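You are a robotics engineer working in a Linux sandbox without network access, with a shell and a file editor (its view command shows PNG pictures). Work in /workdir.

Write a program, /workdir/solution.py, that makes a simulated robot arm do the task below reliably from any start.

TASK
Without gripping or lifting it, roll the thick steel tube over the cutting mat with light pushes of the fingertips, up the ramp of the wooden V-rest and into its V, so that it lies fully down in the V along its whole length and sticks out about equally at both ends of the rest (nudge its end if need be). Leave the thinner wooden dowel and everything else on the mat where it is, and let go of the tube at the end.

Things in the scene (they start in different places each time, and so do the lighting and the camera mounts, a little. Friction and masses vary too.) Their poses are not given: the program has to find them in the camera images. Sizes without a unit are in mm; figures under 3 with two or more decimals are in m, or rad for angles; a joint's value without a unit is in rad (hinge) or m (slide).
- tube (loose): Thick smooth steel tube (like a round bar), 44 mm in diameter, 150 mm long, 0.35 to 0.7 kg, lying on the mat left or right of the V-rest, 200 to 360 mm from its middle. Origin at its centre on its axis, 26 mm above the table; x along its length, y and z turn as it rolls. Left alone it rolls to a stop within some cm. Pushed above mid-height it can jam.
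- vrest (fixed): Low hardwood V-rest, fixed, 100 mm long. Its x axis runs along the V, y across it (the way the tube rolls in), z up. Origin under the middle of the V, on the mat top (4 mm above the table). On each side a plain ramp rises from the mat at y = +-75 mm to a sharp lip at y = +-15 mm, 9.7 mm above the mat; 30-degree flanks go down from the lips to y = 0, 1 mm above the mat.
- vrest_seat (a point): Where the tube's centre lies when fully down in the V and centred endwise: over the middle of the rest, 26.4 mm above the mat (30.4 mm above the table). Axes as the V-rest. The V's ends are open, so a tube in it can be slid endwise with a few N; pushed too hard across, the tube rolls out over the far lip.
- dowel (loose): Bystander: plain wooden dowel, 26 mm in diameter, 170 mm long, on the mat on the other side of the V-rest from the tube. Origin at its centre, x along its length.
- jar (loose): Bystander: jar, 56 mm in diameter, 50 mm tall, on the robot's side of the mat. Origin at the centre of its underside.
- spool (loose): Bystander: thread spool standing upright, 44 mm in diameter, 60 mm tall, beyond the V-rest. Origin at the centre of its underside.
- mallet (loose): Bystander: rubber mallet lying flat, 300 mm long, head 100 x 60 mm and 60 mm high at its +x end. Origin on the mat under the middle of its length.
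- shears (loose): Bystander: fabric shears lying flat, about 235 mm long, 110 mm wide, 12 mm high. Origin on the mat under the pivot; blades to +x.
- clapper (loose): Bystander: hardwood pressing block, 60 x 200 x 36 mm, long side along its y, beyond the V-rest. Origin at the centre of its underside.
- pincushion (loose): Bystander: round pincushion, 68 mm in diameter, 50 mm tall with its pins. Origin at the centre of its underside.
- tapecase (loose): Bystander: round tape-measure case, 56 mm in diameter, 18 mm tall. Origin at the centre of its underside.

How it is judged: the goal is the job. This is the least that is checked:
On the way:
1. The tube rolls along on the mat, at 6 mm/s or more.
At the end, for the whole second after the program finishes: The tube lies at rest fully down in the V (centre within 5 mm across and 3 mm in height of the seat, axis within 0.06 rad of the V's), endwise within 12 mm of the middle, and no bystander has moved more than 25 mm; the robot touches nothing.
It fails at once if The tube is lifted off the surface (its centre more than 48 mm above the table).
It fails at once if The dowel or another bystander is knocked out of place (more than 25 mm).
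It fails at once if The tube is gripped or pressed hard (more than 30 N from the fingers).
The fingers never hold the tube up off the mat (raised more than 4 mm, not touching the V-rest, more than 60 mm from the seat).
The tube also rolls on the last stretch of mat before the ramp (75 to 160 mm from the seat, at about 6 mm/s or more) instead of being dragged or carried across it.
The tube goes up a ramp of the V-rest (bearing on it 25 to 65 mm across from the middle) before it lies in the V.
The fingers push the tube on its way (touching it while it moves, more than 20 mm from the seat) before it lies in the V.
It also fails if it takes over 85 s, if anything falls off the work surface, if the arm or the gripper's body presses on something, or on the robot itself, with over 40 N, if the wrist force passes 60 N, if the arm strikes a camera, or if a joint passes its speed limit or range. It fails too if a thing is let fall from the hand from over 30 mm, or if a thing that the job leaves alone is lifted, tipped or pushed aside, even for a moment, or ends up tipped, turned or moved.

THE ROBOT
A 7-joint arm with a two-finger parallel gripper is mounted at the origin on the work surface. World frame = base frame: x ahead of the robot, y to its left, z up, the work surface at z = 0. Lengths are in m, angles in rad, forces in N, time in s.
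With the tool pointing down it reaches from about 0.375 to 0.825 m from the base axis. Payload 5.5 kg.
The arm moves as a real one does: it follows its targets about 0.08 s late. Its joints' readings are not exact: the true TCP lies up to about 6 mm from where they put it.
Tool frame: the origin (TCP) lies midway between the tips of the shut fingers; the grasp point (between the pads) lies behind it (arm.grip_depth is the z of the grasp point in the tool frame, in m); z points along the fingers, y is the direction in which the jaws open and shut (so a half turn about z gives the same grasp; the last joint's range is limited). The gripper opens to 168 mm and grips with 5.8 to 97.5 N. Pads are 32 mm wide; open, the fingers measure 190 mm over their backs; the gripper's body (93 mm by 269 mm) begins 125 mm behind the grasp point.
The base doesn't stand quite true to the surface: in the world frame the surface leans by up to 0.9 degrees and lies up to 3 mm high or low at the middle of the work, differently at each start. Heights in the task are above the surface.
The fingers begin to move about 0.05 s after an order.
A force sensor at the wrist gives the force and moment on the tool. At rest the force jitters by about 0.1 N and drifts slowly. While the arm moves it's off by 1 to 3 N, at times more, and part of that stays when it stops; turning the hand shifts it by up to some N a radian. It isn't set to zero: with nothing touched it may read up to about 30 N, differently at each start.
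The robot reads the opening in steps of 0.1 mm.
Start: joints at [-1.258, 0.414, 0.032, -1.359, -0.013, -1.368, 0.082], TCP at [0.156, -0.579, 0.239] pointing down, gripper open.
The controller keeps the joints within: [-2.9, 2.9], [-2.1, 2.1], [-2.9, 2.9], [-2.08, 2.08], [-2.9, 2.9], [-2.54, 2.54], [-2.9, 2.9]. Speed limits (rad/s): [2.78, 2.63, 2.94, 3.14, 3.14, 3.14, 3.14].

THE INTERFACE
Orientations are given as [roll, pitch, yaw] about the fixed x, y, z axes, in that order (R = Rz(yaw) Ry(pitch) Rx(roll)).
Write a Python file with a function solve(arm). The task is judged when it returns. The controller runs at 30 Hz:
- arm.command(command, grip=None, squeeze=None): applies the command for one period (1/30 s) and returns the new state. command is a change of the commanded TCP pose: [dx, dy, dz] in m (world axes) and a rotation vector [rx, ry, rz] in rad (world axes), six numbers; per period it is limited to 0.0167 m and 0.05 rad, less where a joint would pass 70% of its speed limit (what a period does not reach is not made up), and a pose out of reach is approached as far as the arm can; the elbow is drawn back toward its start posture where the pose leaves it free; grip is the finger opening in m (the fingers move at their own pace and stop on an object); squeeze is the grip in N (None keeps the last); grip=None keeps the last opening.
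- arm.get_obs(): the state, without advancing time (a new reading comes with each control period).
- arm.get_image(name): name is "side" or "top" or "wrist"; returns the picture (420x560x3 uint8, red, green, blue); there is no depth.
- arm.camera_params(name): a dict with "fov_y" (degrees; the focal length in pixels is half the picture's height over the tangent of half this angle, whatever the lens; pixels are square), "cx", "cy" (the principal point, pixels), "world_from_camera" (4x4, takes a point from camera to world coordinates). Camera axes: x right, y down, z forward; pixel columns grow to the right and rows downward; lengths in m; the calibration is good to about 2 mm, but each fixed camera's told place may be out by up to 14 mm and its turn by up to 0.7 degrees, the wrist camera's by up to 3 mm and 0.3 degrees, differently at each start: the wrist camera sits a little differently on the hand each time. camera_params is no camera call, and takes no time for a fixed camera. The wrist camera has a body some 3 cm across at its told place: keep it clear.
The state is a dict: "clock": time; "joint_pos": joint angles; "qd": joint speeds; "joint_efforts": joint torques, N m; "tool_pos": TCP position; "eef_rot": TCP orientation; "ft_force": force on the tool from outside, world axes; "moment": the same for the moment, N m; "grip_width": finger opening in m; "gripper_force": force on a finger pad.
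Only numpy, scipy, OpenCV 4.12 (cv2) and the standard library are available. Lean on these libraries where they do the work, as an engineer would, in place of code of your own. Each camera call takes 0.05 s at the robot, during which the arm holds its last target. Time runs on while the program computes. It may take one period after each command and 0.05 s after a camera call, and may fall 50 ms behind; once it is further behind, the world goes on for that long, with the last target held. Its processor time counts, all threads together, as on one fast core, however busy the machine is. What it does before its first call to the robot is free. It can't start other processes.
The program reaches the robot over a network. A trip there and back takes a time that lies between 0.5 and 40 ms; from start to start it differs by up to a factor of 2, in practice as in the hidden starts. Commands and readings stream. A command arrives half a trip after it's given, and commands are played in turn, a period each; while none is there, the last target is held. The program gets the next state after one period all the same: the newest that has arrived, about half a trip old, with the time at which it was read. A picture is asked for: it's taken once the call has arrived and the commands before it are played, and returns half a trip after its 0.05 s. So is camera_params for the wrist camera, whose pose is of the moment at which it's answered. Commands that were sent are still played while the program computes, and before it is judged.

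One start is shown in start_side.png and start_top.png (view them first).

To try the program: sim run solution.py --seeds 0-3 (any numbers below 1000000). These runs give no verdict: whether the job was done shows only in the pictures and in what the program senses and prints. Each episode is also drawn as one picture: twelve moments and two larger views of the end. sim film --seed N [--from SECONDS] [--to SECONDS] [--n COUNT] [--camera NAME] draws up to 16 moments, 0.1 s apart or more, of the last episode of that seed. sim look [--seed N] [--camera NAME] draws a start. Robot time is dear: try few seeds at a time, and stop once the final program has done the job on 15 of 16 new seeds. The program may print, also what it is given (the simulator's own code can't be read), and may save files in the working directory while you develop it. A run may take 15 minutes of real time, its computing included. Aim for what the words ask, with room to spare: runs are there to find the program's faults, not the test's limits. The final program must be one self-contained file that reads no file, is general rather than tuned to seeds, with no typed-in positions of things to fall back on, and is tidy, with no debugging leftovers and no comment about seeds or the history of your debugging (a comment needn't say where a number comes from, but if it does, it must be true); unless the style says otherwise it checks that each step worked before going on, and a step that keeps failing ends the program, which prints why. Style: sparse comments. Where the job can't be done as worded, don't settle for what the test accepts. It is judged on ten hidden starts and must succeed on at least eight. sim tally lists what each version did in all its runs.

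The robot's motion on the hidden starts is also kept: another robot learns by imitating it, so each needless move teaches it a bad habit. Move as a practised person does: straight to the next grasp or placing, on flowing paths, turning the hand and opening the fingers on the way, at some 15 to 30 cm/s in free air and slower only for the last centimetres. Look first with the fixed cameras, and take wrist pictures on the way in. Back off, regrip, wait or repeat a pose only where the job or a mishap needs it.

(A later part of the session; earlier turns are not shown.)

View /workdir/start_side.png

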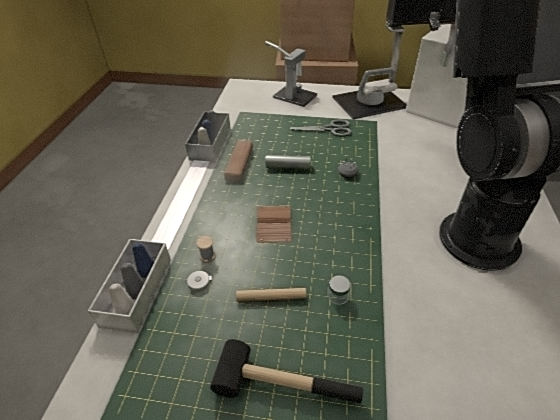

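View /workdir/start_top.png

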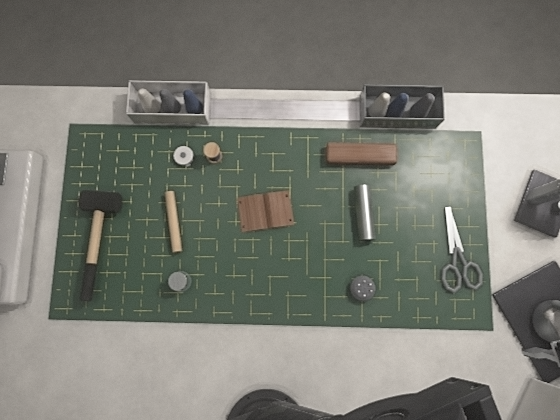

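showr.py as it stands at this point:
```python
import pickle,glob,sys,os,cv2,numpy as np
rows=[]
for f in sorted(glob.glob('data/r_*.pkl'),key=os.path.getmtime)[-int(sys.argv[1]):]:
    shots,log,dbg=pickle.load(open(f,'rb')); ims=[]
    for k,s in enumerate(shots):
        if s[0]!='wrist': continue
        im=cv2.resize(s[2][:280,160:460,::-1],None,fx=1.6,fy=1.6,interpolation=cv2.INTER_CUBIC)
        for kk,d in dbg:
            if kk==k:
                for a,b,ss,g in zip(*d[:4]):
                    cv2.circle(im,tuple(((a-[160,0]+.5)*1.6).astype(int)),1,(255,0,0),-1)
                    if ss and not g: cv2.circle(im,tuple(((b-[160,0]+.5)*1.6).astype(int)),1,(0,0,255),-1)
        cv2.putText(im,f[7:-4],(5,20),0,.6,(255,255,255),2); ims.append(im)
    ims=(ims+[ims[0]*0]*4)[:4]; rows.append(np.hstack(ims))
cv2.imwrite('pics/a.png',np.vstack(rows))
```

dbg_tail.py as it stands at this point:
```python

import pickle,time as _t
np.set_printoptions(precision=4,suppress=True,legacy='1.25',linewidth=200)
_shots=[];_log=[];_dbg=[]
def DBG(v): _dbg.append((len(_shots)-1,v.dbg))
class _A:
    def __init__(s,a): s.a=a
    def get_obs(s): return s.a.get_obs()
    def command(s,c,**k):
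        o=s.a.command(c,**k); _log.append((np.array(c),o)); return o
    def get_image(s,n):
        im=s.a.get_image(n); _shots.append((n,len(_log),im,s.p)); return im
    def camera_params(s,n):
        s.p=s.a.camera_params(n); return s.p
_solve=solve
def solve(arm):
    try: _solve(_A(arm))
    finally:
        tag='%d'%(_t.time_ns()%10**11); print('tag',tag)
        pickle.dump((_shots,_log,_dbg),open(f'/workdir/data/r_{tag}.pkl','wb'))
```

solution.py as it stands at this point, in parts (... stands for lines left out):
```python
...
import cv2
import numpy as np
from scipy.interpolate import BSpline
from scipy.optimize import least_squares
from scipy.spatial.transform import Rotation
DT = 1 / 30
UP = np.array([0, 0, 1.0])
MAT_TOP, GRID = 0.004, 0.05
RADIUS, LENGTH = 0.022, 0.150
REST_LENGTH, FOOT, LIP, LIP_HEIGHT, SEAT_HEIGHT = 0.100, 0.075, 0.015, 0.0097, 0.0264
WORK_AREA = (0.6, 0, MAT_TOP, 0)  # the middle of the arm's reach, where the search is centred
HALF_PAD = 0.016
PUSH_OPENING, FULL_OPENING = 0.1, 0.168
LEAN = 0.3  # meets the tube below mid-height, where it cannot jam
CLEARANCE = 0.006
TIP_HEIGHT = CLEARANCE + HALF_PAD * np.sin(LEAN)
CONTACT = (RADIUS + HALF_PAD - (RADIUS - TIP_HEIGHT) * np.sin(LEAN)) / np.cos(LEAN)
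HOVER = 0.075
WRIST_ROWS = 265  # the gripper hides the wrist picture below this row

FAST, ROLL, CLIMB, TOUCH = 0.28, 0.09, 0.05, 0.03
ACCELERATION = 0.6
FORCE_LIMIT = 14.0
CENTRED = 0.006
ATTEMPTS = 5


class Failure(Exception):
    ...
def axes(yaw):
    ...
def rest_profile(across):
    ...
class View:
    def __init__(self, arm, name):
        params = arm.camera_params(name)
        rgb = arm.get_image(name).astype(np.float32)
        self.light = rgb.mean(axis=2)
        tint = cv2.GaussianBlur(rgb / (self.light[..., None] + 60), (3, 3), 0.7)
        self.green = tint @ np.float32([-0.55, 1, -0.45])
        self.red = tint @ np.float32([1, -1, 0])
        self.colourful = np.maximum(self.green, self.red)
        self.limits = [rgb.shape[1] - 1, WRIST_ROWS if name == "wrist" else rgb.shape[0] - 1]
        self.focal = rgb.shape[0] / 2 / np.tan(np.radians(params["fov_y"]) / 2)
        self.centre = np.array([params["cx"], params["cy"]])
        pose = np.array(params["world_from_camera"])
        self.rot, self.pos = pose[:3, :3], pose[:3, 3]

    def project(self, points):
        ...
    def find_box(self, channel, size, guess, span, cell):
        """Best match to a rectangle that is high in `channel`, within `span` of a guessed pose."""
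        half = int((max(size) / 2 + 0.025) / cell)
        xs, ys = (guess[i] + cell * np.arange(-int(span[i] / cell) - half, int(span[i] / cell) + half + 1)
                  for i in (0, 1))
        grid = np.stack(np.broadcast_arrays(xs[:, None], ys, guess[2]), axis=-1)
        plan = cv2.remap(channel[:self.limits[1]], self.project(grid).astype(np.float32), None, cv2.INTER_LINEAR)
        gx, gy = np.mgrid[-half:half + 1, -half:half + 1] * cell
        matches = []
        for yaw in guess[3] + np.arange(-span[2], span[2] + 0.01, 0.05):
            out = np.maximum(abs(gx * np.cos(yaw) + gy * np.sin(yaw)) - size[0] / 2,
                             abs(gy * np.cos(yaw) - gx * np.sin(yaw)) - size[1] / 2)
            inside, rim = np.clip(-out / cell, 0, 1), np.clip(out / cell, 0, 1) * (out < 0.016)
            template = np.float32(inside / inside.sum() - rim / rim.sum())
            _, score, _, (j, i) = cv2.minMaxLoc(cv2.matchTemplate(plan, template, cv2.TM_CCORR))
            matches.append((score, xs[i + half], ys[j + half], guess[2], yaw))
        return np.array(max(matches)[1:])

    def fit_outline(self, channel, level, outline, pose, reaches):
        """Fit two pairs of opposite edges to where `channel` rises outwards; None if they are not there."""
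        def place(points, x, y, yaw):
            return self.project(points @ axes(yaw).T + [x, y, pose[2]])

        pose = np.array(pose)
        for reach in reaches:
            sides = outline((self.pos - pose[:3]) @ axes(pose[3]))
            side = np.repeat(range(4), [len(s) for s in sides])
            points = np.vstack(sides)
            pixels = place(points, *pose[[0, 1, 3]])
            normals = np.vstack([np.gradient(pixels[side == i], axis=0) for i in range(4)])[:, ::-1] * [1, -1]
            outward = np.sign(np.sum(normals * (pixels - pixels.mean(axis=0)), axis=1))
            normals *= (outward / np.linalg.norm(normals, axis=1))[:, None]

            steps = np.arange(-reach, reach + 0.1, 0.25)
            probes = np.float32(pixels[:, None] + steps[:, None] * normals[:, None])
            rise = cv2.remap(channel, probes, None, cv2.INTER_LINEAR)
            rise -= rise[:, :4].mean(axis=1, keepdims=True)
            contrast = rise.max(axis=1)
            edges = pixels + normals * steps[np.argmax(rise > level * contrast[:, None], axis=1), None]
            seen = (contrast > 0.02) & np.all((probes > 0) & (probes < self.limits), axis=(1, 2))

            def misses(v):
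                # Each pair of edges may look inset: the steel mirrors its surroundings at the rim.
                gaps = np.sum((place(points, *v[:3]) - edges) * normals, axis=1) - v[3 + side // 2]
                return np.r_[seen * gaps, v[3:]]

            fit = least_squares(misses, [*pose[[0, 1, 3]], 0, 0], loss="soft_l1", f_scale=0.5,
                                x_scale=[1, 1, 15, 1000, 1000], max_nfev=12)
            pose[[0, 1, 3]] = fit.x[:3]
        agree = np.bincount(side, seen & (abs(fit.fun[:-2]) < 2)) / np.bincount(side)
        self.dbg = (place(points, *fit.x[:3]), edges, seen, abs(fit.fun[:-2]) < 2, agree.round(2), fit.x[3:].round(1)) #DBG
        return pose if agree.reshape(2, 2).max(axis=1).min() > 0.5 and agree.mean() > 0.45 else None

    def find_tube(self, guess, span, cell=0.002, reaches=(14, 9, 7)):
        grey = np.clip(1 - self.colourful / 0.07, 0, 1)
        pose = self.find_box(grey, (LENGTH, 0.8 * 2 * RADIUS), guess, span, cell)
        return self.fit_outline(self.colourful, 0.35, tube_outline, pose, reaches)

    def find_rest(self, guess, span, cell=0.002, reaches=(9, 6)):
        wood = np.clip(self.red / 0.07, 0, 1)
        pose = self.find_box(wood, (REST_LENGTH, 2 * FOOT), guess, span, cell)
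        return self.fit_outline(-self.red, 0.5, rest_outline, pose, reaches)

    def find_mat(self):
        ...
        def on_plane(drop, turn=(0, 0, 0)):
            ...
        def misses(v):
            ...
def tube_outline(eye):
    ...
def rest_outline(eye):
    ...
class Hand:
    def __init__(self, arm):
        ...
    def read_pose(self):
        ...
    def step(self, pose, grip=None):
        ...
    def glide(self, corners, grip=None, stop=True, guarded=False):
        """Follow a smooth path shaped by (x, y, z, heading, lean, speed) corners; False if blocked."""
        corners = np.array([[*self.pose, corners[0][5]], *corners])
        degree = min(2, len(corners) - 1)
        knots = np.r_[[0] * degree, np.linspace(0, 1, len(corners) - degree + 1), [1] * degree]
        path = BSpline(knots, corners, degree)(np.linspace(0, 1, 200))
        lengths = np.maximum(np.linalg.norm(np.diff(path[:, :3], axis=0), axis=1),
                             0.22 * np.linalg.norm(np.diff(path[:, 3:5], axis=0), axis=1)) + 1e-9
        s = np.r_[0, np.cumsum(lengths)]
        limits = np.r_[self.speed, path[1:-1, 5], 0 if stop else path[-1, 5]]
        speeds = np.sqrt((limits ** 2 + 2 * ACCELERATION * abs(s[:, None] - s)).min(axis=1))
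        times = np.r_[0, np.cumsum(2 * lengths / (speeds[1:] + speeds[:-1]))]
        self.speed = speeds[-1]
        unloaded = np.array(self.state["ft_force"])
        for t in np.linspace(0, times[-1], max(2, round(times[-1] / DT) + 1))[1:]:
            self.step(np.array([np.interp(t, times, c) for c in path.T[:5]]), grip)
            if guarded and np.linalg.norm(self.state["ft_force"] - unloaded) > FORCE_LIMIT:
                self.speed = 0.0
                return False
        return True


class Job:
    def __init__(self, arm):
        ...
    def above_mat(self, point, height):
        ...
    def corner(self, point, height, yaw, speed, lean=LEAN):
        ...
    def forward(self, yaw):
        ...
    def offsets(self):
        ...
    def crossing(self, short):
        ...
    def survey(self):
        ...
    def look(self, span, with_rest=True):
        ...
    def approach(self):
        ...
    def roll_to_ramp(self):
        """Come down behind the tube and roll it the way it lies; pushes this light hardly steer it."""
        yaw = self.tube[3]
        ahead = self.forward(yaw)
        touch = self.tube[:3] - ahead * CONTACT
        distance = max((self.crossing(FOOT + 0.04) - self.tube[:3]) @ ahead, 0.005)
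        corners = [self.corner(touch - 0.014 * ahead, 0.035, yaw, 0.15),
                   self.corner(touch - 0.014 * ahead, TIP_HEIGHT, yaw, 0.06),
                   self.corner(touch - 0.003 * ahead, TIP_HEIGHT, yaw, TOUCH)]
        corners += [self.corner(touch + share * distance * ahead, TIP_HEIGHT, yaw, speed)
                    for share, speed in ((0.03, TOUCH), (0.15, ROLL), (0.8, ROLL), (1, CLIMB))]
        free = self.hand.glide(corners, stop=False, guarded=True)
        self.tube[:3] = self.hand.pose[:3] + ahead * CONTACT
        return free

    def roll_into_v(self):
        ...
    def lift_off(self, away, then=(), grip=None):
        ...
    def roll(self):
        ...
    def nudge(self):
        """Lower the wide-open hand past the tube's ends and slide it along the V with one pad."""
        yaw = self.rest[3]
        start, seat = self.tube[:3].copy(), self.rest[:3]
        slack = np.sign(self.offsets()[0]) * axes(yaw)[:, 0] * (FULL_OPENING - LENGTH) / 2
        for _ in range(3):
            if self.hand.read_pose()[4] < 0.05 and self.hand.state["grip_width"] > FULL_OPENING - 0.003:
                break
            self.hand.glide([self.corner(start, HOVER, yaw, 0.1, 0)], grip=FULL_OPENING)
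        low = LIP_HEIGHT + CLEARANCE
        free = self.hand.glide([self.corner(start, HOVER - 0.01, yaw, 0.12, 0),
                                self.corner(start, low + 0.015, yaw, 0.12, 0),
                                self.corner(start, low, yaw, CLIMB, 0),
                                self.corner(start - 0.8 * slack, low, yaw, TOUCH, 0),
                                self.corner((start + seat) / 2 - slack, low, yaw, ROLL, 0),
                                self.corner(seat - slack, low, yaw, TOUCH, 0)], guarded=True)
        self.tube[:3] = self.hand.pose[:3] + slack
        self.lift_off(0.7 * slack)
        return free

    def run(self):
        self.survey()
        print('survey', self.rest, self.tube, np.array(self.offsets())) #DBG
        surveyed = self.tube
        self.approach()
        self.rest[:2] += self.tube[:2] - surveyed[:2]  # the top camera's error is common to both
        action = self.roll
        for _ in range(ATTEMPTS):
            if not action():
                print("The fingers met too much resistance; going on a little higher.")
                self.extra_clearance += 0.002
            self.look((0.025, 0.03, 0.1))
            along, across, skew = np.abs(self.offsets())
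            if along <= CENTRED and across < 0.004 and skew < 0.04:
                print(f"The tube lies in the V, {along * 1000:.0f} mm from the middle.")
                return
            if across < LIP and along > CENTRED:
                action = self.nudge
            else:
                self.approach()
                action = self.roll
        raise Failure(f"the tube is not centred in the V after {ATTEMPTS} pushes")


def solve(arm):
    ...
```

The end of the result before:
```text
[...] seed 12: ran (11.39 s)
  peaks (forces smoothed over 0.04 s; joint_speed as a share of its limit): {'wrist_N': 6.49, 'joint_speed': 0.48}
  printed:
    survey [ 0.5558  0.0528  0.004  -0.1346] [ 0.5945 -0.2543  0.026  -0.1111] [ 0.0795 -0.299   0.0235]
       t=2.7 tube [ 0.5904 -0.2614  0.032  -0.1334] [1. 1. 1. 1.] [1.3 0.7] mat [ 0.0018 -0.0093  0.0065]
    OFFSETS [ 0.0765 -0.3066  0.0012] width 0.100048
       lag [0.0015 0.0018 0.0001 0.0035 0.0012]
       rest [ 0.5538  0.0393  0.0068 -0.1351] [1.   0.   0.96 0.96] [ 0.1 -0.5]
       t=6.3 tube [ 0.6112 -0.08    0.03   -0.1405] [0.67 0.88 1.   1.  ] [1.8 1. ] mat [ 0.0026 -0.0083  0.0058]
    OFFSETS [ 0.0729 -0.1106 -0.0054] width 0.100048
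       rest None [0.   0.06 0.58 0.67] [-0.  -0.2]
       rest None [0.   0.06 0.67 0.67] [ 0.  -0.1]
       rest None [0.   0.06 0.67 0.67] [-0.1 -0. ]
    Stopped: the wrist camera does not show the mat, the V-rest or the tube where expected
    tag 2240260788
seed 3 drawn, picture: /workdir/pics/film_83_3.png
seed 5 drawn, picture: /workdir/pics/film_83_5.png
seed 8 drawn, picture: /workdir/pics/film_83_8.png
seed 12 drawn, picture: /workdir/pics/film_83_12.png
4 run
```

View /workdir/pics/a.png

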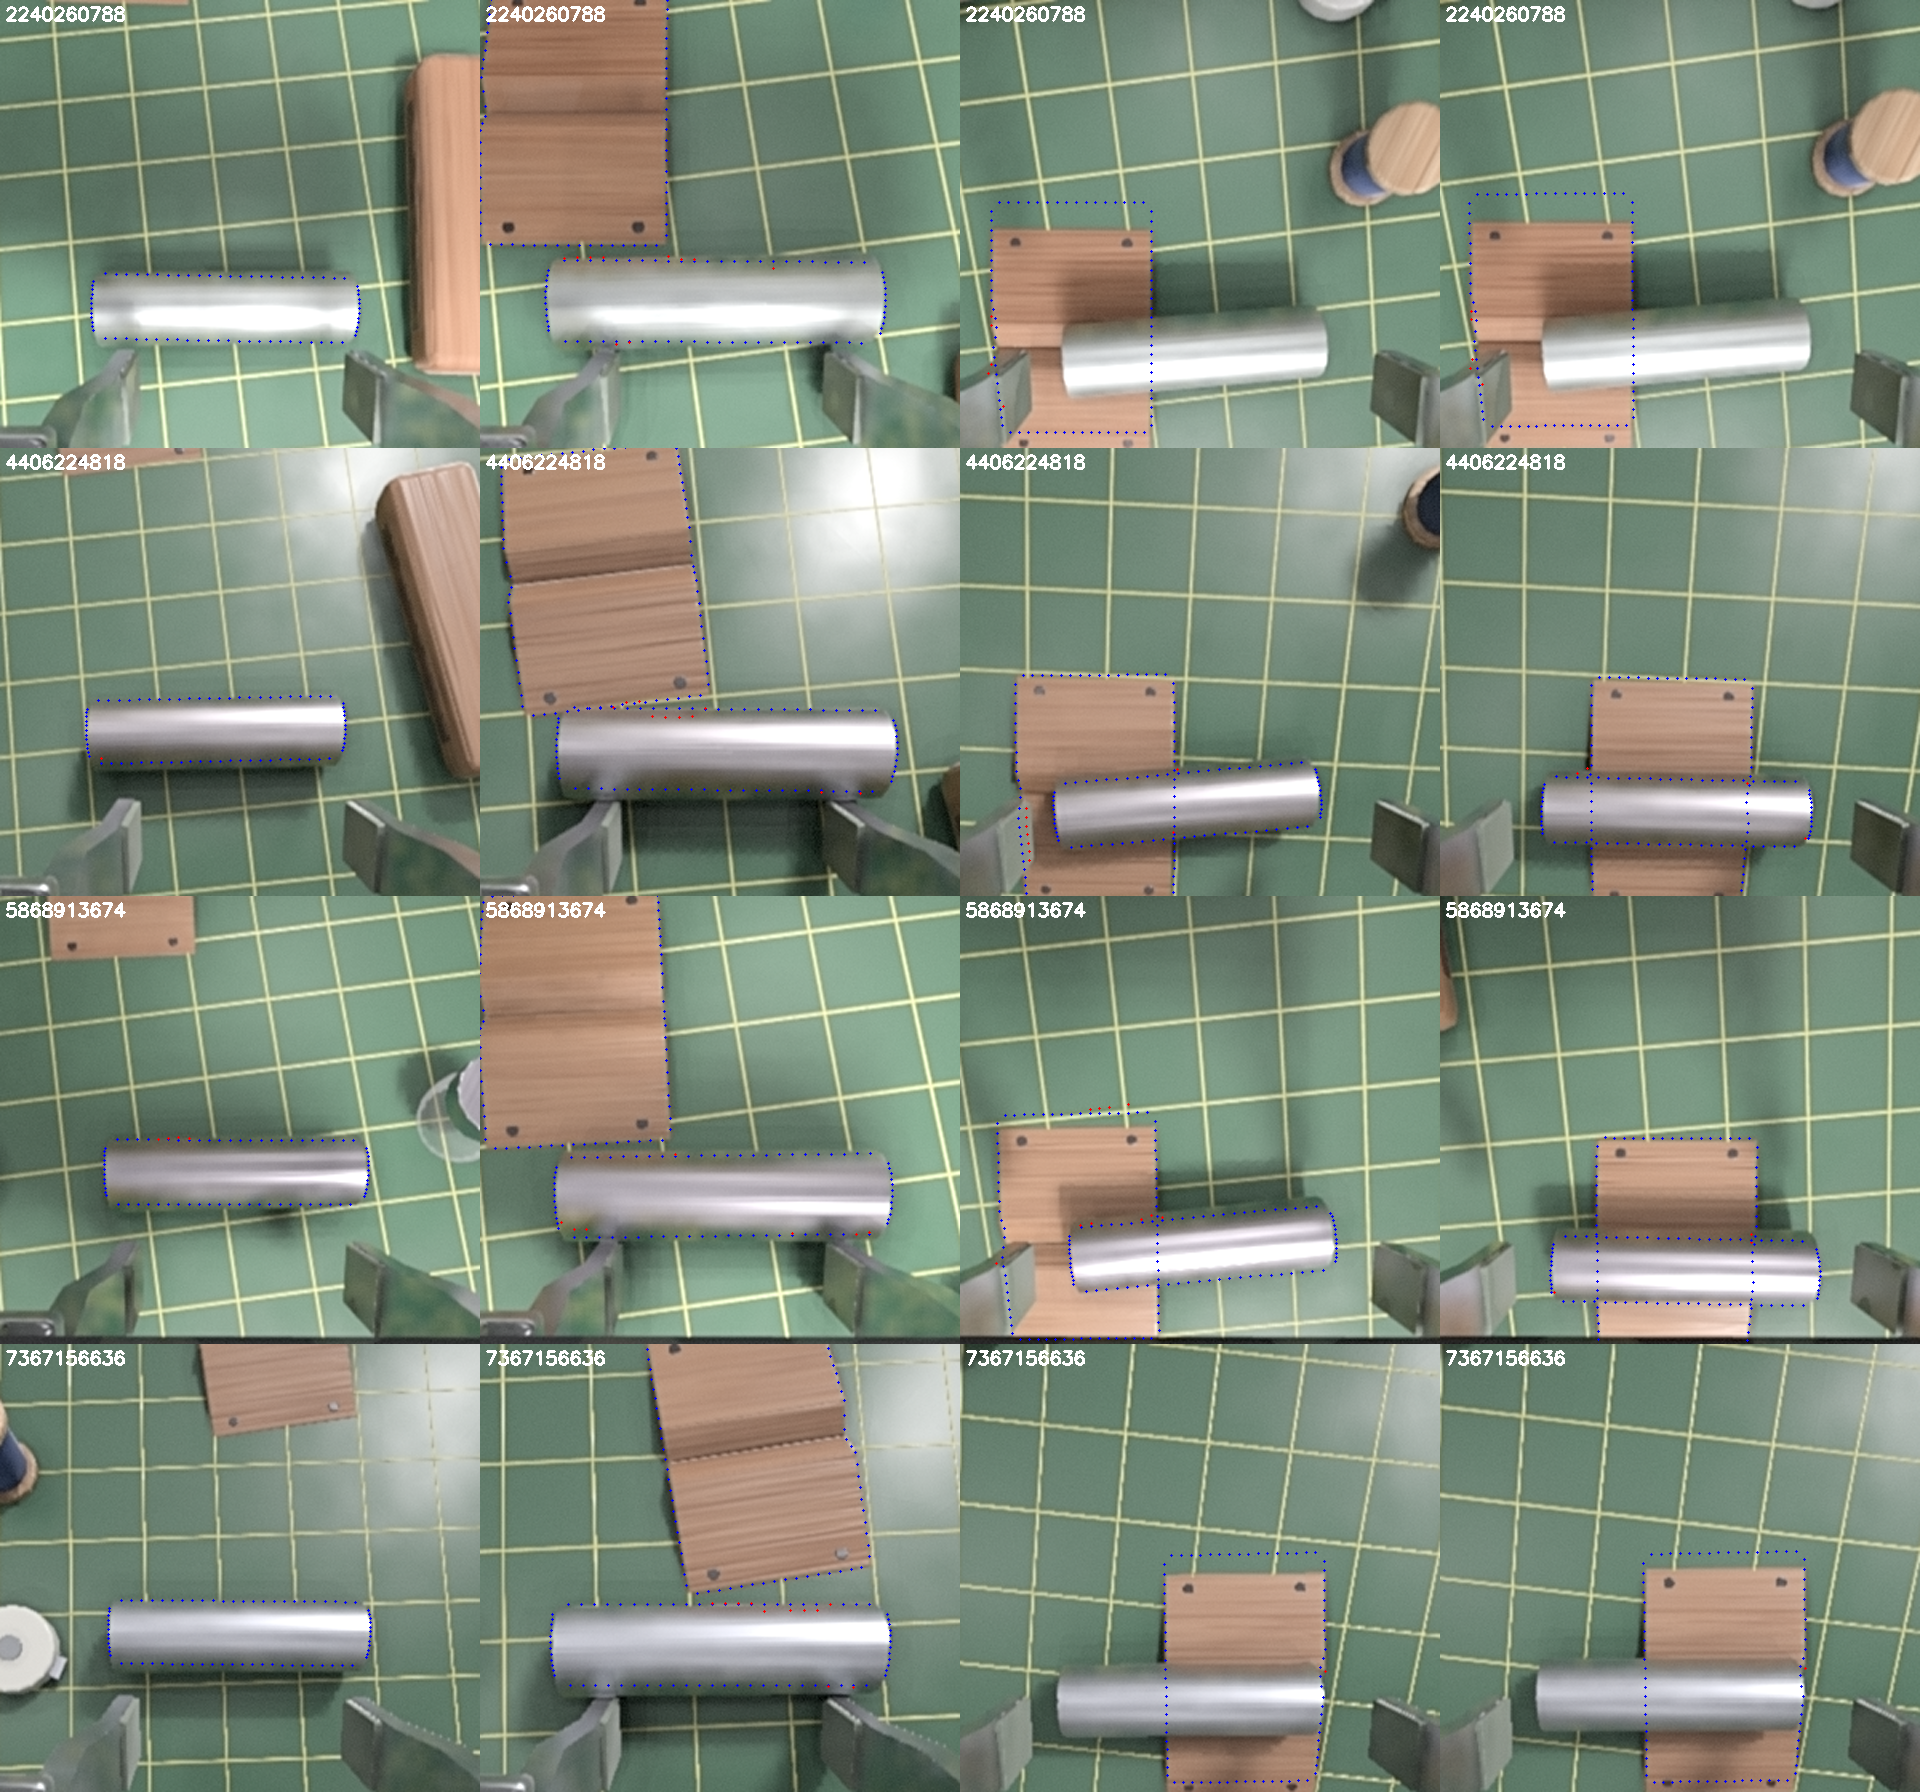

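```bash
cd /workdir; python3 - <<'E'
s=open('solution.py').read()
s=s.replace('''self.project(grid).astype(np.float32), None, cv2.INTER_LINEAR)''','''np.float32(self.project(grid)), None, cv2.INTER_LINEAR,
                         borderValue=0.5)''')
s=s.replace("reaches=(9, 6)","reaches=(14, 8, 6)")
s=s.replace("def fit_outline(self, channel, level, outline","def fit_outline(self, channel, level, least_contrast, outline").replace("contrast > 0.02)","contrast > least_contrast)")
s=s.replace("0.35, tube_outline","0.35, 0.02, tube_outline").replace("0.5, rest_outline","0.5, 0.07, rest_outline")
s=s.replace('''        params = arm.camera_params(name)
        rgb = arm.get_image(name).astype(np.float32)
''','''        before = arm.camera_params(name)
        rgb = arm.get_image(name).astype(np.float32)
        params = arm.camera_params(name)
''').replace('''        pose = np.array(params["world_from_camera"])
''','''        pose = np.add(before["world_from_camera"], params["world_from_camera"]) / 2  # the hand may be moving
''')
s=s.replace('''        limits = np.r_[self.speed, path[1:-1, 5], 0 if stop else path[-1, 5]]
''','''        limits = np.r_[self.speed, path[1:, 5]]
        if stop:
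            limits = np.minimum(limits, 0.012 + 7 * (s[-1] - s))
''').replace("self.speed = speeds[-1]","self.speed = 0.0 if stop else speeds[-1]")
s=s.replace("across < 0.004","across < LIP / 2")
open('solution.py','w').write(s)
s=open('dbg_tail.py').read()
s=s.replace("s.p=s.a.camera_params(n); return s.p","""s.p=s.a.camera_params(n)
        if _shots and len(_shots[-1])==4: _shots[-1]+=(s.p,)
        return s.p""")
open('dbg_tail.py','w').write(s)
E
cat > force.py <<'E'
import pickle,numpy as np,sys
np.set_printoptions(precision=3,suppress=True,linewidth=200)
for tag in sys.argv[1:]:
  shots,log,dbg=pickle.load(open(f'/workdir/data/r_{tag}.pkl','rb'))
  f0=np.mean([o['ft_force'] for c,o in log[shots[1][1]+5:shots[1][1]+20]],0)
  print(tag,[s[1] for s in shots])
  for i in range(0,len(log),6):
    F=np.array([o['ft_force']-f0 for c,o in log[i:i+6]]); o=log[i][1]
    print(i,'%.2f'%o['clock'],o['tool_pos'],'v %.3f'%(np.linalg.norm(log[i][0][:3])*30),F[np.linalg.norm(F,axis=1).argmax()].round(1),'%.3f %.1f'%(o['grip_width'],max(o['gripper_force'] for c,o in log[i:i+6])))
E
python3 force.py 4406224818 2240260788
```

```text
4406224818 [0, 80, 179, 275, 352]
0 0.11 [ 0.156 -0.579  0.238] v 0.037 [ 1.8  1.  -0.2] 0.168 0.0
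6 0.31 [ 0.158 -0.578  0.236] v 0.113 [ 0.7  1.2 -1. ] 0.146 0.0
12 0.51 [ 0.178 -0.573  0.229] v 0.212 [2.  1.6 1.9] 0.105 0.0
18 0.71 [ 0.217 -0.56   0.217] v 0.235 [ 1.5  4.8 -2.2] 0.100 0.0
24 0.91 [ 0.26  -0.546  0.204] v 0.233 [ 2.4  4.  -0.8] 0.100 0.0
30 1.11 [ 0.301 -0.533  0.191] v 0.230 [ 2.6  1.1 -1.8] 0.100 0.0
36 1.31 [ 0.342 -0.518  0.181] v 0.227 [3.  1.1 1.2] 0.100 0.0
42 1.51 [ 0.381 -0.498  0.166] v 0.223 [-0.6  0.5 -2.8] 0.100 0.0
48 1.71 [ 0.421 -0.482  0.155] v 0.219 [ 2.5 -1.6  1.4] 0.100 0.0
54 1.91 [ 0.458 -0.459  0.144] v 0.215 [ 2.3 -2.3 -0.6] 0.100 0.0
60 2.11 [ 0.492 -0.434  0.136] v 0.220 [ 2.3  1.4 -0.5] 0.100 0.0
66 2.31 [ 0.526 -0.409  0.123] v 0.226 [-0.2 -1.   3.2] 0.100 0.0
72 2.51 [ 0.56  -0.386  0.104] v 0.148 [ 3.9  2.  -3.1] 0.100 0.0
78 2.71 [ 0.58  -0.372  0.083] v 0.023 [ 1.5 -0.7 -2.3] 0.100 0.0
84 3.04 [ 0.58  -0.372  0.078] v 0.091 [ 0.4 -1.9  1.3] 0.100 0.0
90 3.24 [ 0.58  -0.369  0.065] v 0.142 [ 1.3 -1.7  0.7] 0.100 0.0
96 3.44 [ 0.576 -0.356  0.036] v 0.100 [-0.4  1.2 -1. ] 0.100 0.0
102 3.64 [ 0.576 -0.353  0.015] v 0.044 [ 1.  -1.3 -1. ] 0.100 0.0
108 3.84 [ 0.576 -0.344  0.01 ] v 0.031 [ 0.2  0.5 -0.9] 0.100 0.3
114 4.04 [ 0.578 -0.339  0.013] v 0.035 [ 1.6 -0.  -0.4] 0.100 0.0
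120 4.24 [ 0.579 -0.332  0.013] v 0.057 [ 0.3 -2.1 -0.7] 0.100 0.4
126 4.44 [ 0.579 -0.32   0.013] v 0.078 [ 0.5 -0.1 -1. ] 0.100 0.2
132 4.64 [ 0.581 -0.304  0.013] v 0.086 [ 0.2  0.1 -1.6] 0.100 0.1
138 4.84 [ 0.583 -0.287  0.013] v 0.089 [ 0.2  0.3 -1.9] 0.100 0.1
144 5.04 [ 0.584 -0.269  0.014] v 0.090 [ 1.7 -1.3 -0.2] 0.100 0.1
150 5.24 [ 0.586 -0.252  0.014] v 0.089 [ 0.8 -1.8  0.6] 0.100 0.1
156 5.44 [ 0.587 -0.234  0.014] v 0.085 [ 1.3 -0.1 -1.6] 0.100 0.1
162 5.64 [ 0.589 -0.217  0.014] v 0.079 [-0.2  0.9  1.1] 0.100 0.1
168 5.84 [ 0.59  -0.201  0.014] v 0.070 [-0.5 -0.3 -1.1] 0.100 0.0
174 6.04 [ 0.591 -0.187  0.014] v 0.059 [ 0.2  0.8 -0.6] 0.100 0.0
180 6.38 [ 0.593 -0.173  0.014] v 0.050 [-0.  -1.2 -0.9] 0.100 0.0
186 6.58 [ 0.595 -0.167  0.015] v 0.050 [1.1 0.3 0.7] 0.100 0.5
192 6.78 [ 0.598 -0.157  0.015] v 0.050 [ 0.4  0.  -1.5] 0.100 0.2
198 6.97 [ 0.6   -0.146  0.014] v 0.050 [ 1.8 -1.  -1.2] 0.100 0.6
204 7.17 [ 0.601 -0.137  0.015] v 0.050 [ 0.3 -4.2  0.9] 0.100 1.5
210 7.38 [ 0.602 -0.128  0.015] v 0.050 [ 2.1 -2.9  0. ] 0.100 1.2
216 7.58 [ 0.602 -0.117  0.017] v 0.049 [ 0.1 -3.2  0.6] 0.100 1.3
222 7.78 [ 0.603 -0.107  0.019] v 0.047 [-0.1 -4.8  1. ] 0.100 2.0
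228 7.97 [ 0.603 -0.098  0.021] v 0.041 [ 0.4 -2.3  0.8] 0.100 0.7
234 8.18 [ 0.603 -0.09   0.022] v 0.034 [ 0.  -3.5  0.7] 0.100 1.5
240 8.38 [ 0.603 -0.084  0.023] v 0.031 [ 0.7 -3.2  1.3] 0.100 1.2
246 8.57 [ 0.603 -0.077  0.023] v 0.030 [ 1.  -0.1 -0.4] 0.100 0.0
252 8.78 [ 0.603 -0.071  0.023] v 0.052 [ 0.9 -0.3 -2.6] 0.100 0.0
258 8.97 [ 0.601 -0.074  0.029] v 0.166 [ 1.9 -2.6 -0.9] 0.136 0.0
264 9.18 [ 0.604 -0.081  0.063] v 0.153 [ 1.1 -7.1  1.3] 0.167 0.0
270 9.38 [ 0.604 -0.051  0.085] v 0.063 [-2.1  3.3  2.4] 0.168 0.0
276 9.72 [ 0.604 -0.034  0.083] v 0.028 [ 1.3 -0.9  1.2] 0.168 0.0
282 9.92 [ 0.603 -0.036  0.073] v 0.120 [ 0.6 -1.4 -1.3] 0.168 0.0
288 10.12 [ 0.6   -0.032  0.048] v 0.112 [ 0.8 -1.5 -0.5] 0.168 0.0
294 10.32 [ 0.6   -0.031  0.025] v 0.051 [ 0.7 -0.6 -2.2] 0.168 0.0
300 10.52 [ 0.593 -0.031  0.016] v 0.039 [ 2.9 -1.7 -1.4] 0.168 1.2
306 10.72 [ 0.587 -0.031  0.019] v 0.052 [ 4.3 -0.5 -0.3] 0.168 1.4
312 10.92 [ 0.577 -0.031  0.02 ] v 0.070 [ 4.1 -2.2  0.3] 0.168 1.5
318 11.12 [ 0.562 -0.03   0.019] v 0.064 [ 2.9 -1.6 -0.4] 0.168 1.1
324 11.32 [ 0.55  -0.03   0.019] v 0.048 [ 3.1 -1.4  0.4] 0.168 1.2
330 11.52 [ 0.54  -0.03   0.019] v 0.025 [ 2.8 -1.7 -0.1] 0.168 1.1
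336 11.72 [ 0.535 -0.03   0.019] v 0.071 [ 0.9 -0.2 -3.8] 0.168 0.6
342 11.92 [ 0.537 -0.029  0.03 ] v 0.181 [ 1.8  1.2 -2.2] 0.168 0.0
348 12.12 [ 0.543 -0.029  0.064] v 0.071 [1.1 0.4 2.1] 0.168 0.0
2240260788 [0, 80, 184, 280, 280, 280]
0 0.11 [ 0.156 -0.579  0.238] v 0.039 [-2.1  0.2 -0.3] 0.168 0.0
6 0.31 [ 0.158 -0.578  0.236] v 0.120 [-2.7 -1.5  0.5] 0.146 0.0
12 0.51 [ 0.179 -0.57   0.229] v 0.226 [-4.  -0.1 -0.8] 0.105 0.0
18 0.71 [ 0.22  -0.554  0.217] v 0.251 [-2.7  1.6 -0. ] 0.100 0.0
24 0.91 [ 0.264 -0.535  0.204] v 0.248 [-3.4  1.6 -1.5] 0.100 0.0
30 1.11 [ 0.307 -0.516  0.19 ] v 0.246 [ 0.1 -2.  -3.4] 0.100 0.0
36 1.31 [ 0.35  -0.496  0.18 ] v 0.243 [0.9 0.  2.3] 0.100 0.0
42 1.51 [ 0.391 -0.474  0.168] v 0.239 [-3.2 -2.1 -1.2] 0.100 0.0
48 1.71 [ 0.429 -0.448  0.154] v 0.236 [-0.7 -2.4 -0.7] 0.100 0.0
54 1.91 [ 0.467 -0.422  0.144] v 0.235 [3.4 0.3 1.3] 0.100 0.0
60 2.11 [ 0.501 -0.388  0.135] v 0.239 [ 3.1  1.1 -0.4] 0.100 0.0
66 2.31 [ 0.534 -0.357  0.123] v 0.243 [ 2.2 -1.5 -1.8] 0.100 0.0
72 2.51 [ 0.567 -0.327  0.103] v 0.149 [ 2.6 -1.9  1.5] 0.100 0.0
78 2.71 [ 0.586 -0.311  0.084] v 0.023 [ 0.   1.2 -2.3] 0.100 0.0
84 3.04 [ 0.587 -0.311  0.079] v 0.088 [ 0.4 -1.7  2. ] 0.100 0.0
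90 3.24 [ 0.588 -0.315  0.065] v 0.133 [ 1.3 -1.2  1. ] 0.100 0.0
96 3.44 [ 0.582 -0.311  0.034] v 0.073 [-0.5  0.1 -1.7] 0.100 0.0
102 3.64 [ 0.584 -0.306  0.02 ] v 0.037 [ 0.9 -1.2  1.1] 0.100 0.2
108 3.84 [ 0.585 -0.298  0.02 ] v 0.030 [ 0.4  1.1 -0.5] 0.100 0.3
114 4.04 [ 0.586 -0.293  0.022] v 0.039 [-0.2  1.   0.4] 0.100 0.4
120 4.24 [ 0.587 -0.286  0.021] v 0.062 [-0.2  1.1 -1.3] 0.100 0.3
126 4.44 [ 0.589 -0.273  0.021] v 0.078 [ 0.5 -0.5  0.4] 0.100 0.1
132 4.64 [ 0.591 -0.257  0.021] v 0.085 [1.1 0.6 0. ] 0.100 0.1
138 4.84 [ 0.593 -0.24   0.021] v 0.088 [ 0.5  1.5 -0.1] 0.100 0.1
144 5.04 [ 0.596 -0.223  0.021] v 0.090 [-0.2  1.6 -0. ] 0.100 0.1
150 5.24 [ 0.598 -0.205  0.021] v 0.089 [ 0.   1.  -0.9] 0.100 0.1
156 5.44 [ 0.6   -0.188  0.021] v 0.086 [-1.4 -0.6  0.5] 0.100 0.1
162 5.64 [ 0.603 -0.171  0.02 ] v 0.082 [ 0.1 -0.3 -1.8] 0.100 0.0
168 5.84 [ 0.605 -0.154  0.02 ] v 0.075 [ 0.6  0.8 -0.6] 0.100 0.0
174 6.04 [ 0.607 -0.14   0.02 ] v 0.066 [-0.3  1.1  0.6] 0.100 0.0
180 6.24 [ 0.609 -0.127  0.02 ] v 0.056 [-0.3  1.   0.5] 0.100 0.0
186 6.58 [ 0.61  -0.114  0.02 ] v 0.050 [ 0.7 -0.9  0.4] 0.100 0.0
192 6.78 [ 0.61  -0.107  0.02 ] v 0.050 [0.2 0.9 1.2] 0.100 0.5
198 6.97 [ 0.611 -0.096  0.02 ] v 0.050 [ 1.   0.4 -1.2] 0.100 0.0
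204 7.17 [ 0.612 -0.086  0.02 ] v 0.050 [ 0.5 -2.4  1. ] 0.100 0.9
210 7.38 [ 0.612 -0.076  0.021] v 0.050 [ 0.8 -1.9  1.2] 0.100 0.8
216 7.58 [ 0.613 -0.066  0.022] v 0.050 [ 0.3 -1.3  1.8] 0.100 0.8
222 7.78 [ 0.615 -0.056  0.023] v 0.049 [ 0.3 -1.1  1. ] 0.100 0.8
228 7.97 [ 0.616 -0.047  0.025] v 0.046 [-0.3 -1.5 -0. ] 0.100 0.7
234 8.18 [ 0.617 -0.038  0.026] v 0.040 [ 0.5 -1.7  0.4] 0.100 0.7
240 8.38 [ 0.618 -0.03   0.027] v 0.033 [ 0.2 -1.5  0.1] 0.100 0.6
246 8.57 [ 0.619 -0.023  0.027] v 0.031 [-0.2 -1.4  0.3] 0.100 0.7
252 8.78 [ 0.62  -0.017  0.028] v 0.030 [0.3 0.5 0.3] 0.100 0.0
258 8.97 [ 0.621 -0.012  0.028] v 0.073 [ 0.2  0.4 -3.2] 0.104 0.0
264 9.18 [ 0.617 -0.016  0.038] v 0.186 [-1.3 -5.2 -0.1] 0.143 0.0
270 9.38 [ 0.622 -0.024  0.073] v 0.135 [-1.2 -6.5 -0.8] 0.167 0.0
276 9.57 [0.627 0.015 0.089] v 0.048 [1.5 3.6 1. ] 0.168 0.0
```

```bash
cd /workdir; python3 - <<'E'
s=open('solution.py').read()
a=s.index("        lengths = np.maximum("); b=s.index("        if stop:")
s=s[:a]+'''        steps = np.diff(path[:, :5], axis=0) * [1, 1, 1, TURN_RADIUS, TURN_RADIUS]
        lengths = np.maximum(np.linalg.norm(steps[:, :3], axis=1), np.linalg.norm(steps[:, 3:], axis=1)) + 1e-9
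        bends = np.linalg.norm(np.gradient(steps / lengths[:, None], axis=0), axis=1) / lengths + 1e-9
        s = np.r_[0, np.cumsum(lengths)]
        limits = np.r_[self.speed, np.minimum(path[1:, 5], np.sqrt(ACCELERATION / bends))]
'''+s[b:]
s=s.replace("ACCELERATION = 0.6","ACCELERATION = 0.5\nTURN_RADIUS = 0.2  # converts the hand's turning into path length")
s=s.replace('''self.corner(touch - 0.014 * ahead, 0.035, yaw, 0.15),
                   self.corner(touch - 0.014 * ahead, TIP_HEIGHT, yaw, 0.06),
                   self.corner(touch - 0.003''','''self.corner(touch - 0.018 * ahead, 0.04, yaw, 0.15),
                   self.corner(touch - 0.016 * ahead, TIP_HEIGHT + 0.004, yaw, 0.04),
                   self.corner(touch - 0.005''')
s=s.replace('''self.corner(start, low + 0.015, yaw, 0.12, 0),
                                self.corner(start, low, yaw, CLIMB, 0),''','''self.corner(start, low + 0.02, yaw, 0.1, 0),
                                self.corner(start, low + 0.002, yaw, TOUCH, 0),''')
open('solution.py','w').write(s)
E
cat solution.py dbg_tail.py > dev.py; sim run dev.py --seeds 8,12,28,45; python3 showr.py 4
```

View /workdir/pics/a.png

```text
seed 8: ran (15.62 s, 0.16 s of it while the program computed)
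  peaks (forces smoothed over 0.04 s; joint_speed as a share of its limit): {'wrist_N': 3.54, 'joint_speed': 0.33}
  printed:
    survey [0.5622 0.0411 0.004  0.115 ] [ 0.5968  0.2673  0.026  -0.0435] [ 0.0604  0.2207 -0.1584]
       t=4.6 tube [ 0.5921  0.2662  0.0264 -0.052 ] [1. 1. 1. 1.] [1.8 0.3] mat [-0.0076 -0.0049  0.0103]
    OFFSETS [ 0.0555  0.2202 -0.167 ] width 0.100048
       lag [ 0.0002  0.0006  0.0013  0.0008 -0.0002]
       rest [0.5576 0.0445 0.0056 0.1072] [0.   1.   0.83 1.  ] [ 0.  -0.5]
       t=7.4 tube [ 0.5877  0.1571  0.0267 -0.0484] [0.83 0.75 1.   1.  ] [1.8 0.5] mat [-0.0097 -0.0051  0.0112]
    OFFSETS [ 0.042   0.1088 -0.1556] width 0.100048
       rest [0.5563 0.0448 0.004  0.1133] [1.   0.   0.83 0.58] [-0.1 -1. ]
       t=11.2 tube [0.5934 0.0512 0.03   0.0992] [1.   0.96 1.   1.  ] [0.9 0. ] mat [-0.0101 -0.0057  0.0099]
    OFFSETS [ 0.0376  0.0022 -0.0141] width 0.167648
       rest [0.5569 0.0442 0.0041 0.1065] [1.   0.   0.54 0.54] [ 0.  -0.9]
       t=14.1 tube [0.5551 0.0464 0.0305 0.0867] [0.83 0.92 1.   1.  ] [0.2 0.2] mat [-0.0102 -0.0042  0.0099]
    OFFSETS [-0.0015  0.0024 -0.0198] width 0.167648
    The tube lies in the V, 2 mm from the middle.
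    tag 99192285334
seed 12: ran (15.52 s, 0.17 s of it while the program computed)
  peaks (forces smoothed over 0.04 s; joint_speed as a share of its limit): {'wrist_N': 2.47, 'joint_speed': 0.36}
  printed:
    survey [ 0.5558  0.0528  0.004  -0.1346] [ 0.5945 -0.2543  0.026  -0.1111] [ 0.0795 -0.299   0.0235]
       t=2.7 tube [ 0.5906 -0.2621  0.0311 -0.1053] [0.83 1.   1.   1.  ] [1.8 0.7] mat [ 0.0016 -0.0073  0.0063]
    OFFSETS [ 0.0767 -0.3074  0.0293] width 0.100048
       lag [-0.0005 -0.002   0.0011 -0.0002 -0.0034]
       rest [ 0.5539  0.042   0.0067 -0.1335] [1.   0.   0.92 0.96] [ 0.1 -0.6]
       t=6.6 tube [ 0.6108 -0.0789  0.0299 -0.1511] [0.67 0.83 1.   1.  ] [0.7 0.9] mat [ 0.0028 -0.0086  0.0055]
    OFFSETS [ 0.0724 -0.1122 -0.0176] width 0.100048
       rest [ 0.5543  0.0411  0.0066 -0.1349] [0.   1.   0.58 0.58] [-0.  -0.7]
       t=10.4 tube [ 0.6275  0.03    0.0334 -0.0535] [0.62 1.   1.   0.92] [1.9 1. ] mat [ 0.0035 -0.0104  0.0051]
    OFFSETS [ 0.0741 -0.0012  0.0814] width 0.167648
       rest [ 0.5543  0.0415  0.0067 -0.1345] [0.   1.   0.54 0.54] [ 0.  -0.6]
       t=14.0 tube [ 0.5549  0.0403  0.0331 -0.1391] [0.58 1.   1.   0.92] [-1.2  0.6] mat [ 0.0029 -0.0107  0.0055]
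    OFFSETS [ 0.0007 -0.0011 -0.0046] width 0.167648
    The tube lies in the V, 1 mm from the middle.
    tag 98789893586
seed 28: ran (15.25 s, 0.16 s of it while the program computed)
  peaks (forces smoothed over 0.04 s; joint_speed as a share of its limit): {'wrist_N': 3.25, 'joint_speed': 0.41}
  printed:
    survey [ 0.5867  0.0534  0.004  -0.1809] [ 0.5719 -0.2524  0.026   0.1202] [ 0.0405 -0.3035  0.3011]
       t=2.9 tube [ 0.5682 -0.2637  0.028   0.085 ] [1. 1. 1. 1.] [2.3 0.2] mat [0.003  0.0069 0.0061]
    OFFSETS [ 0.0389 -0.3153  0.2659] width 0.100048
       lag [-0.0005 -0.0022  0.0011 -0.0008 -0.0037]
       rest [ 0.589   0.0385  0.007  -0.1874] [0.88 0.38 0.92 0.96] [-0.3 -1. ]
       t=6.9 tube [ 0.5479 -0.0676  0.0284  0.0833] [0.79 0.88 1.   1.  ] [2.8 0.4] mat [0.0033 0.0043 0.0049]
    OFFSETS [-0.0206 -0.1119  0.2707] width 0.100048
       rest [ 0.5898  0.0365  0.0055 -0.1977] [0.   1.   0.58 0.62] [ 0.1 -1. ]
       t=11.0 tube [ 0.5591  0.0397  0.0316 -0.2015] [0.92 0.96 1.   1.  ] [1.1 0.2] mat [0.0077 0.0047 0.0008]
    OFFSETS [-0.0307 -0.0028 -0.0038] width 0.167648
       rest [ 0.5902  0.0367  0.006  -0.1961] [0.   1.   0.58 0.54] [ 0.1 -0.9]
       t=13.7 tube [ 0.5899  0.0344  0.0324 -0.2037] [0.62 1.   1.   1.  ] [0.6 0.3] mat [0.0072 0.0031 0.0016]
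    OFFSETS [ 0.0001 -0.0023 -0.0076] width 0.167648
    The tube lies in the V, 0 mm from the middle.
    tag 98062650036
seed 45: ran (16.17 s, 0.12 s of it while the program computed)
  peaks (forces smoothed over 0.04 s; joint_speed as a share of its limit): {'wrist_N': 3.07, 'joint_speed': 0.36}
  printed:
    survey [ 0.5868 -0.007   0.004   0.1286] [0.5832 0.289  0.026  0.0223] [ 0.0344  0.294  -0.1063]
       t=4.6 tube [0.5701 0.2918 0.0278 0.0116] [1. 1. 1. 1.] [1.  0.2] mat [-0.0078 -0.0045  0.0116]
    OFFSETS [ 0.0218  0.2985 -0.117 ] width 0.100048
       lag [ 0.0006 -0.      0.0014 -0.0004  0.0008]
       rest [ 0.571  -0.0009  0.0062  0.1157] [0.   1.   0.92 1.  ] [ 0.1 -0.9]
       t=8.4 tube [ 0.5724  0.1128  0.0278 -0.0083] [0.79 0.38 1.   1.  ] [3.  0.6] mat [-0.0098 -0.0038  0.0118]
    OFFSETS [ 0.0146  0.1128 -0.124 ] width 0.100048
       rest [ 0.5704 -0.0005  0.0051  0.1183] [1.   0.   0.62 0.62] [-0.  -0.8]
       t=12.3 tube [0.581  0.0032 0.0314 0.1234] [1.   0.92 1.   1.  ] [0.9 0.3] mat [-0.0099 -0.0022  0.0108]
    OFFSETS [0.011  0.0024 0.0051] width 0.167648
       rest [ 0.5703 -0.0008  0.0048  0.1164] [1.   0.   0.58 0.58] [ 0.  -0.9]
       t=14.6 tube [0.5681 0.0013 0.0312 0.1196] [1.   0.79 1.   1.  ] [0.4 0.3] mat [-0.0119 -0.0036  0.0116]
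    OFFSETS [-0.0019  0.0023  0.0032] width 0.167648
    The tube lies in the V, 2 mm from the middle.
    tag 98825185811
seed 8 drawn, picture: /workdir/pics/film_87_8.png
seed 12 drawn, picture: /workdir/pics/film_87_12.png
seed 28 drawn, picture: /workdir/pics/film_87_28.png
seed 45 drawn, picture: /workdir/pics/film_87_45.png
4 run
```

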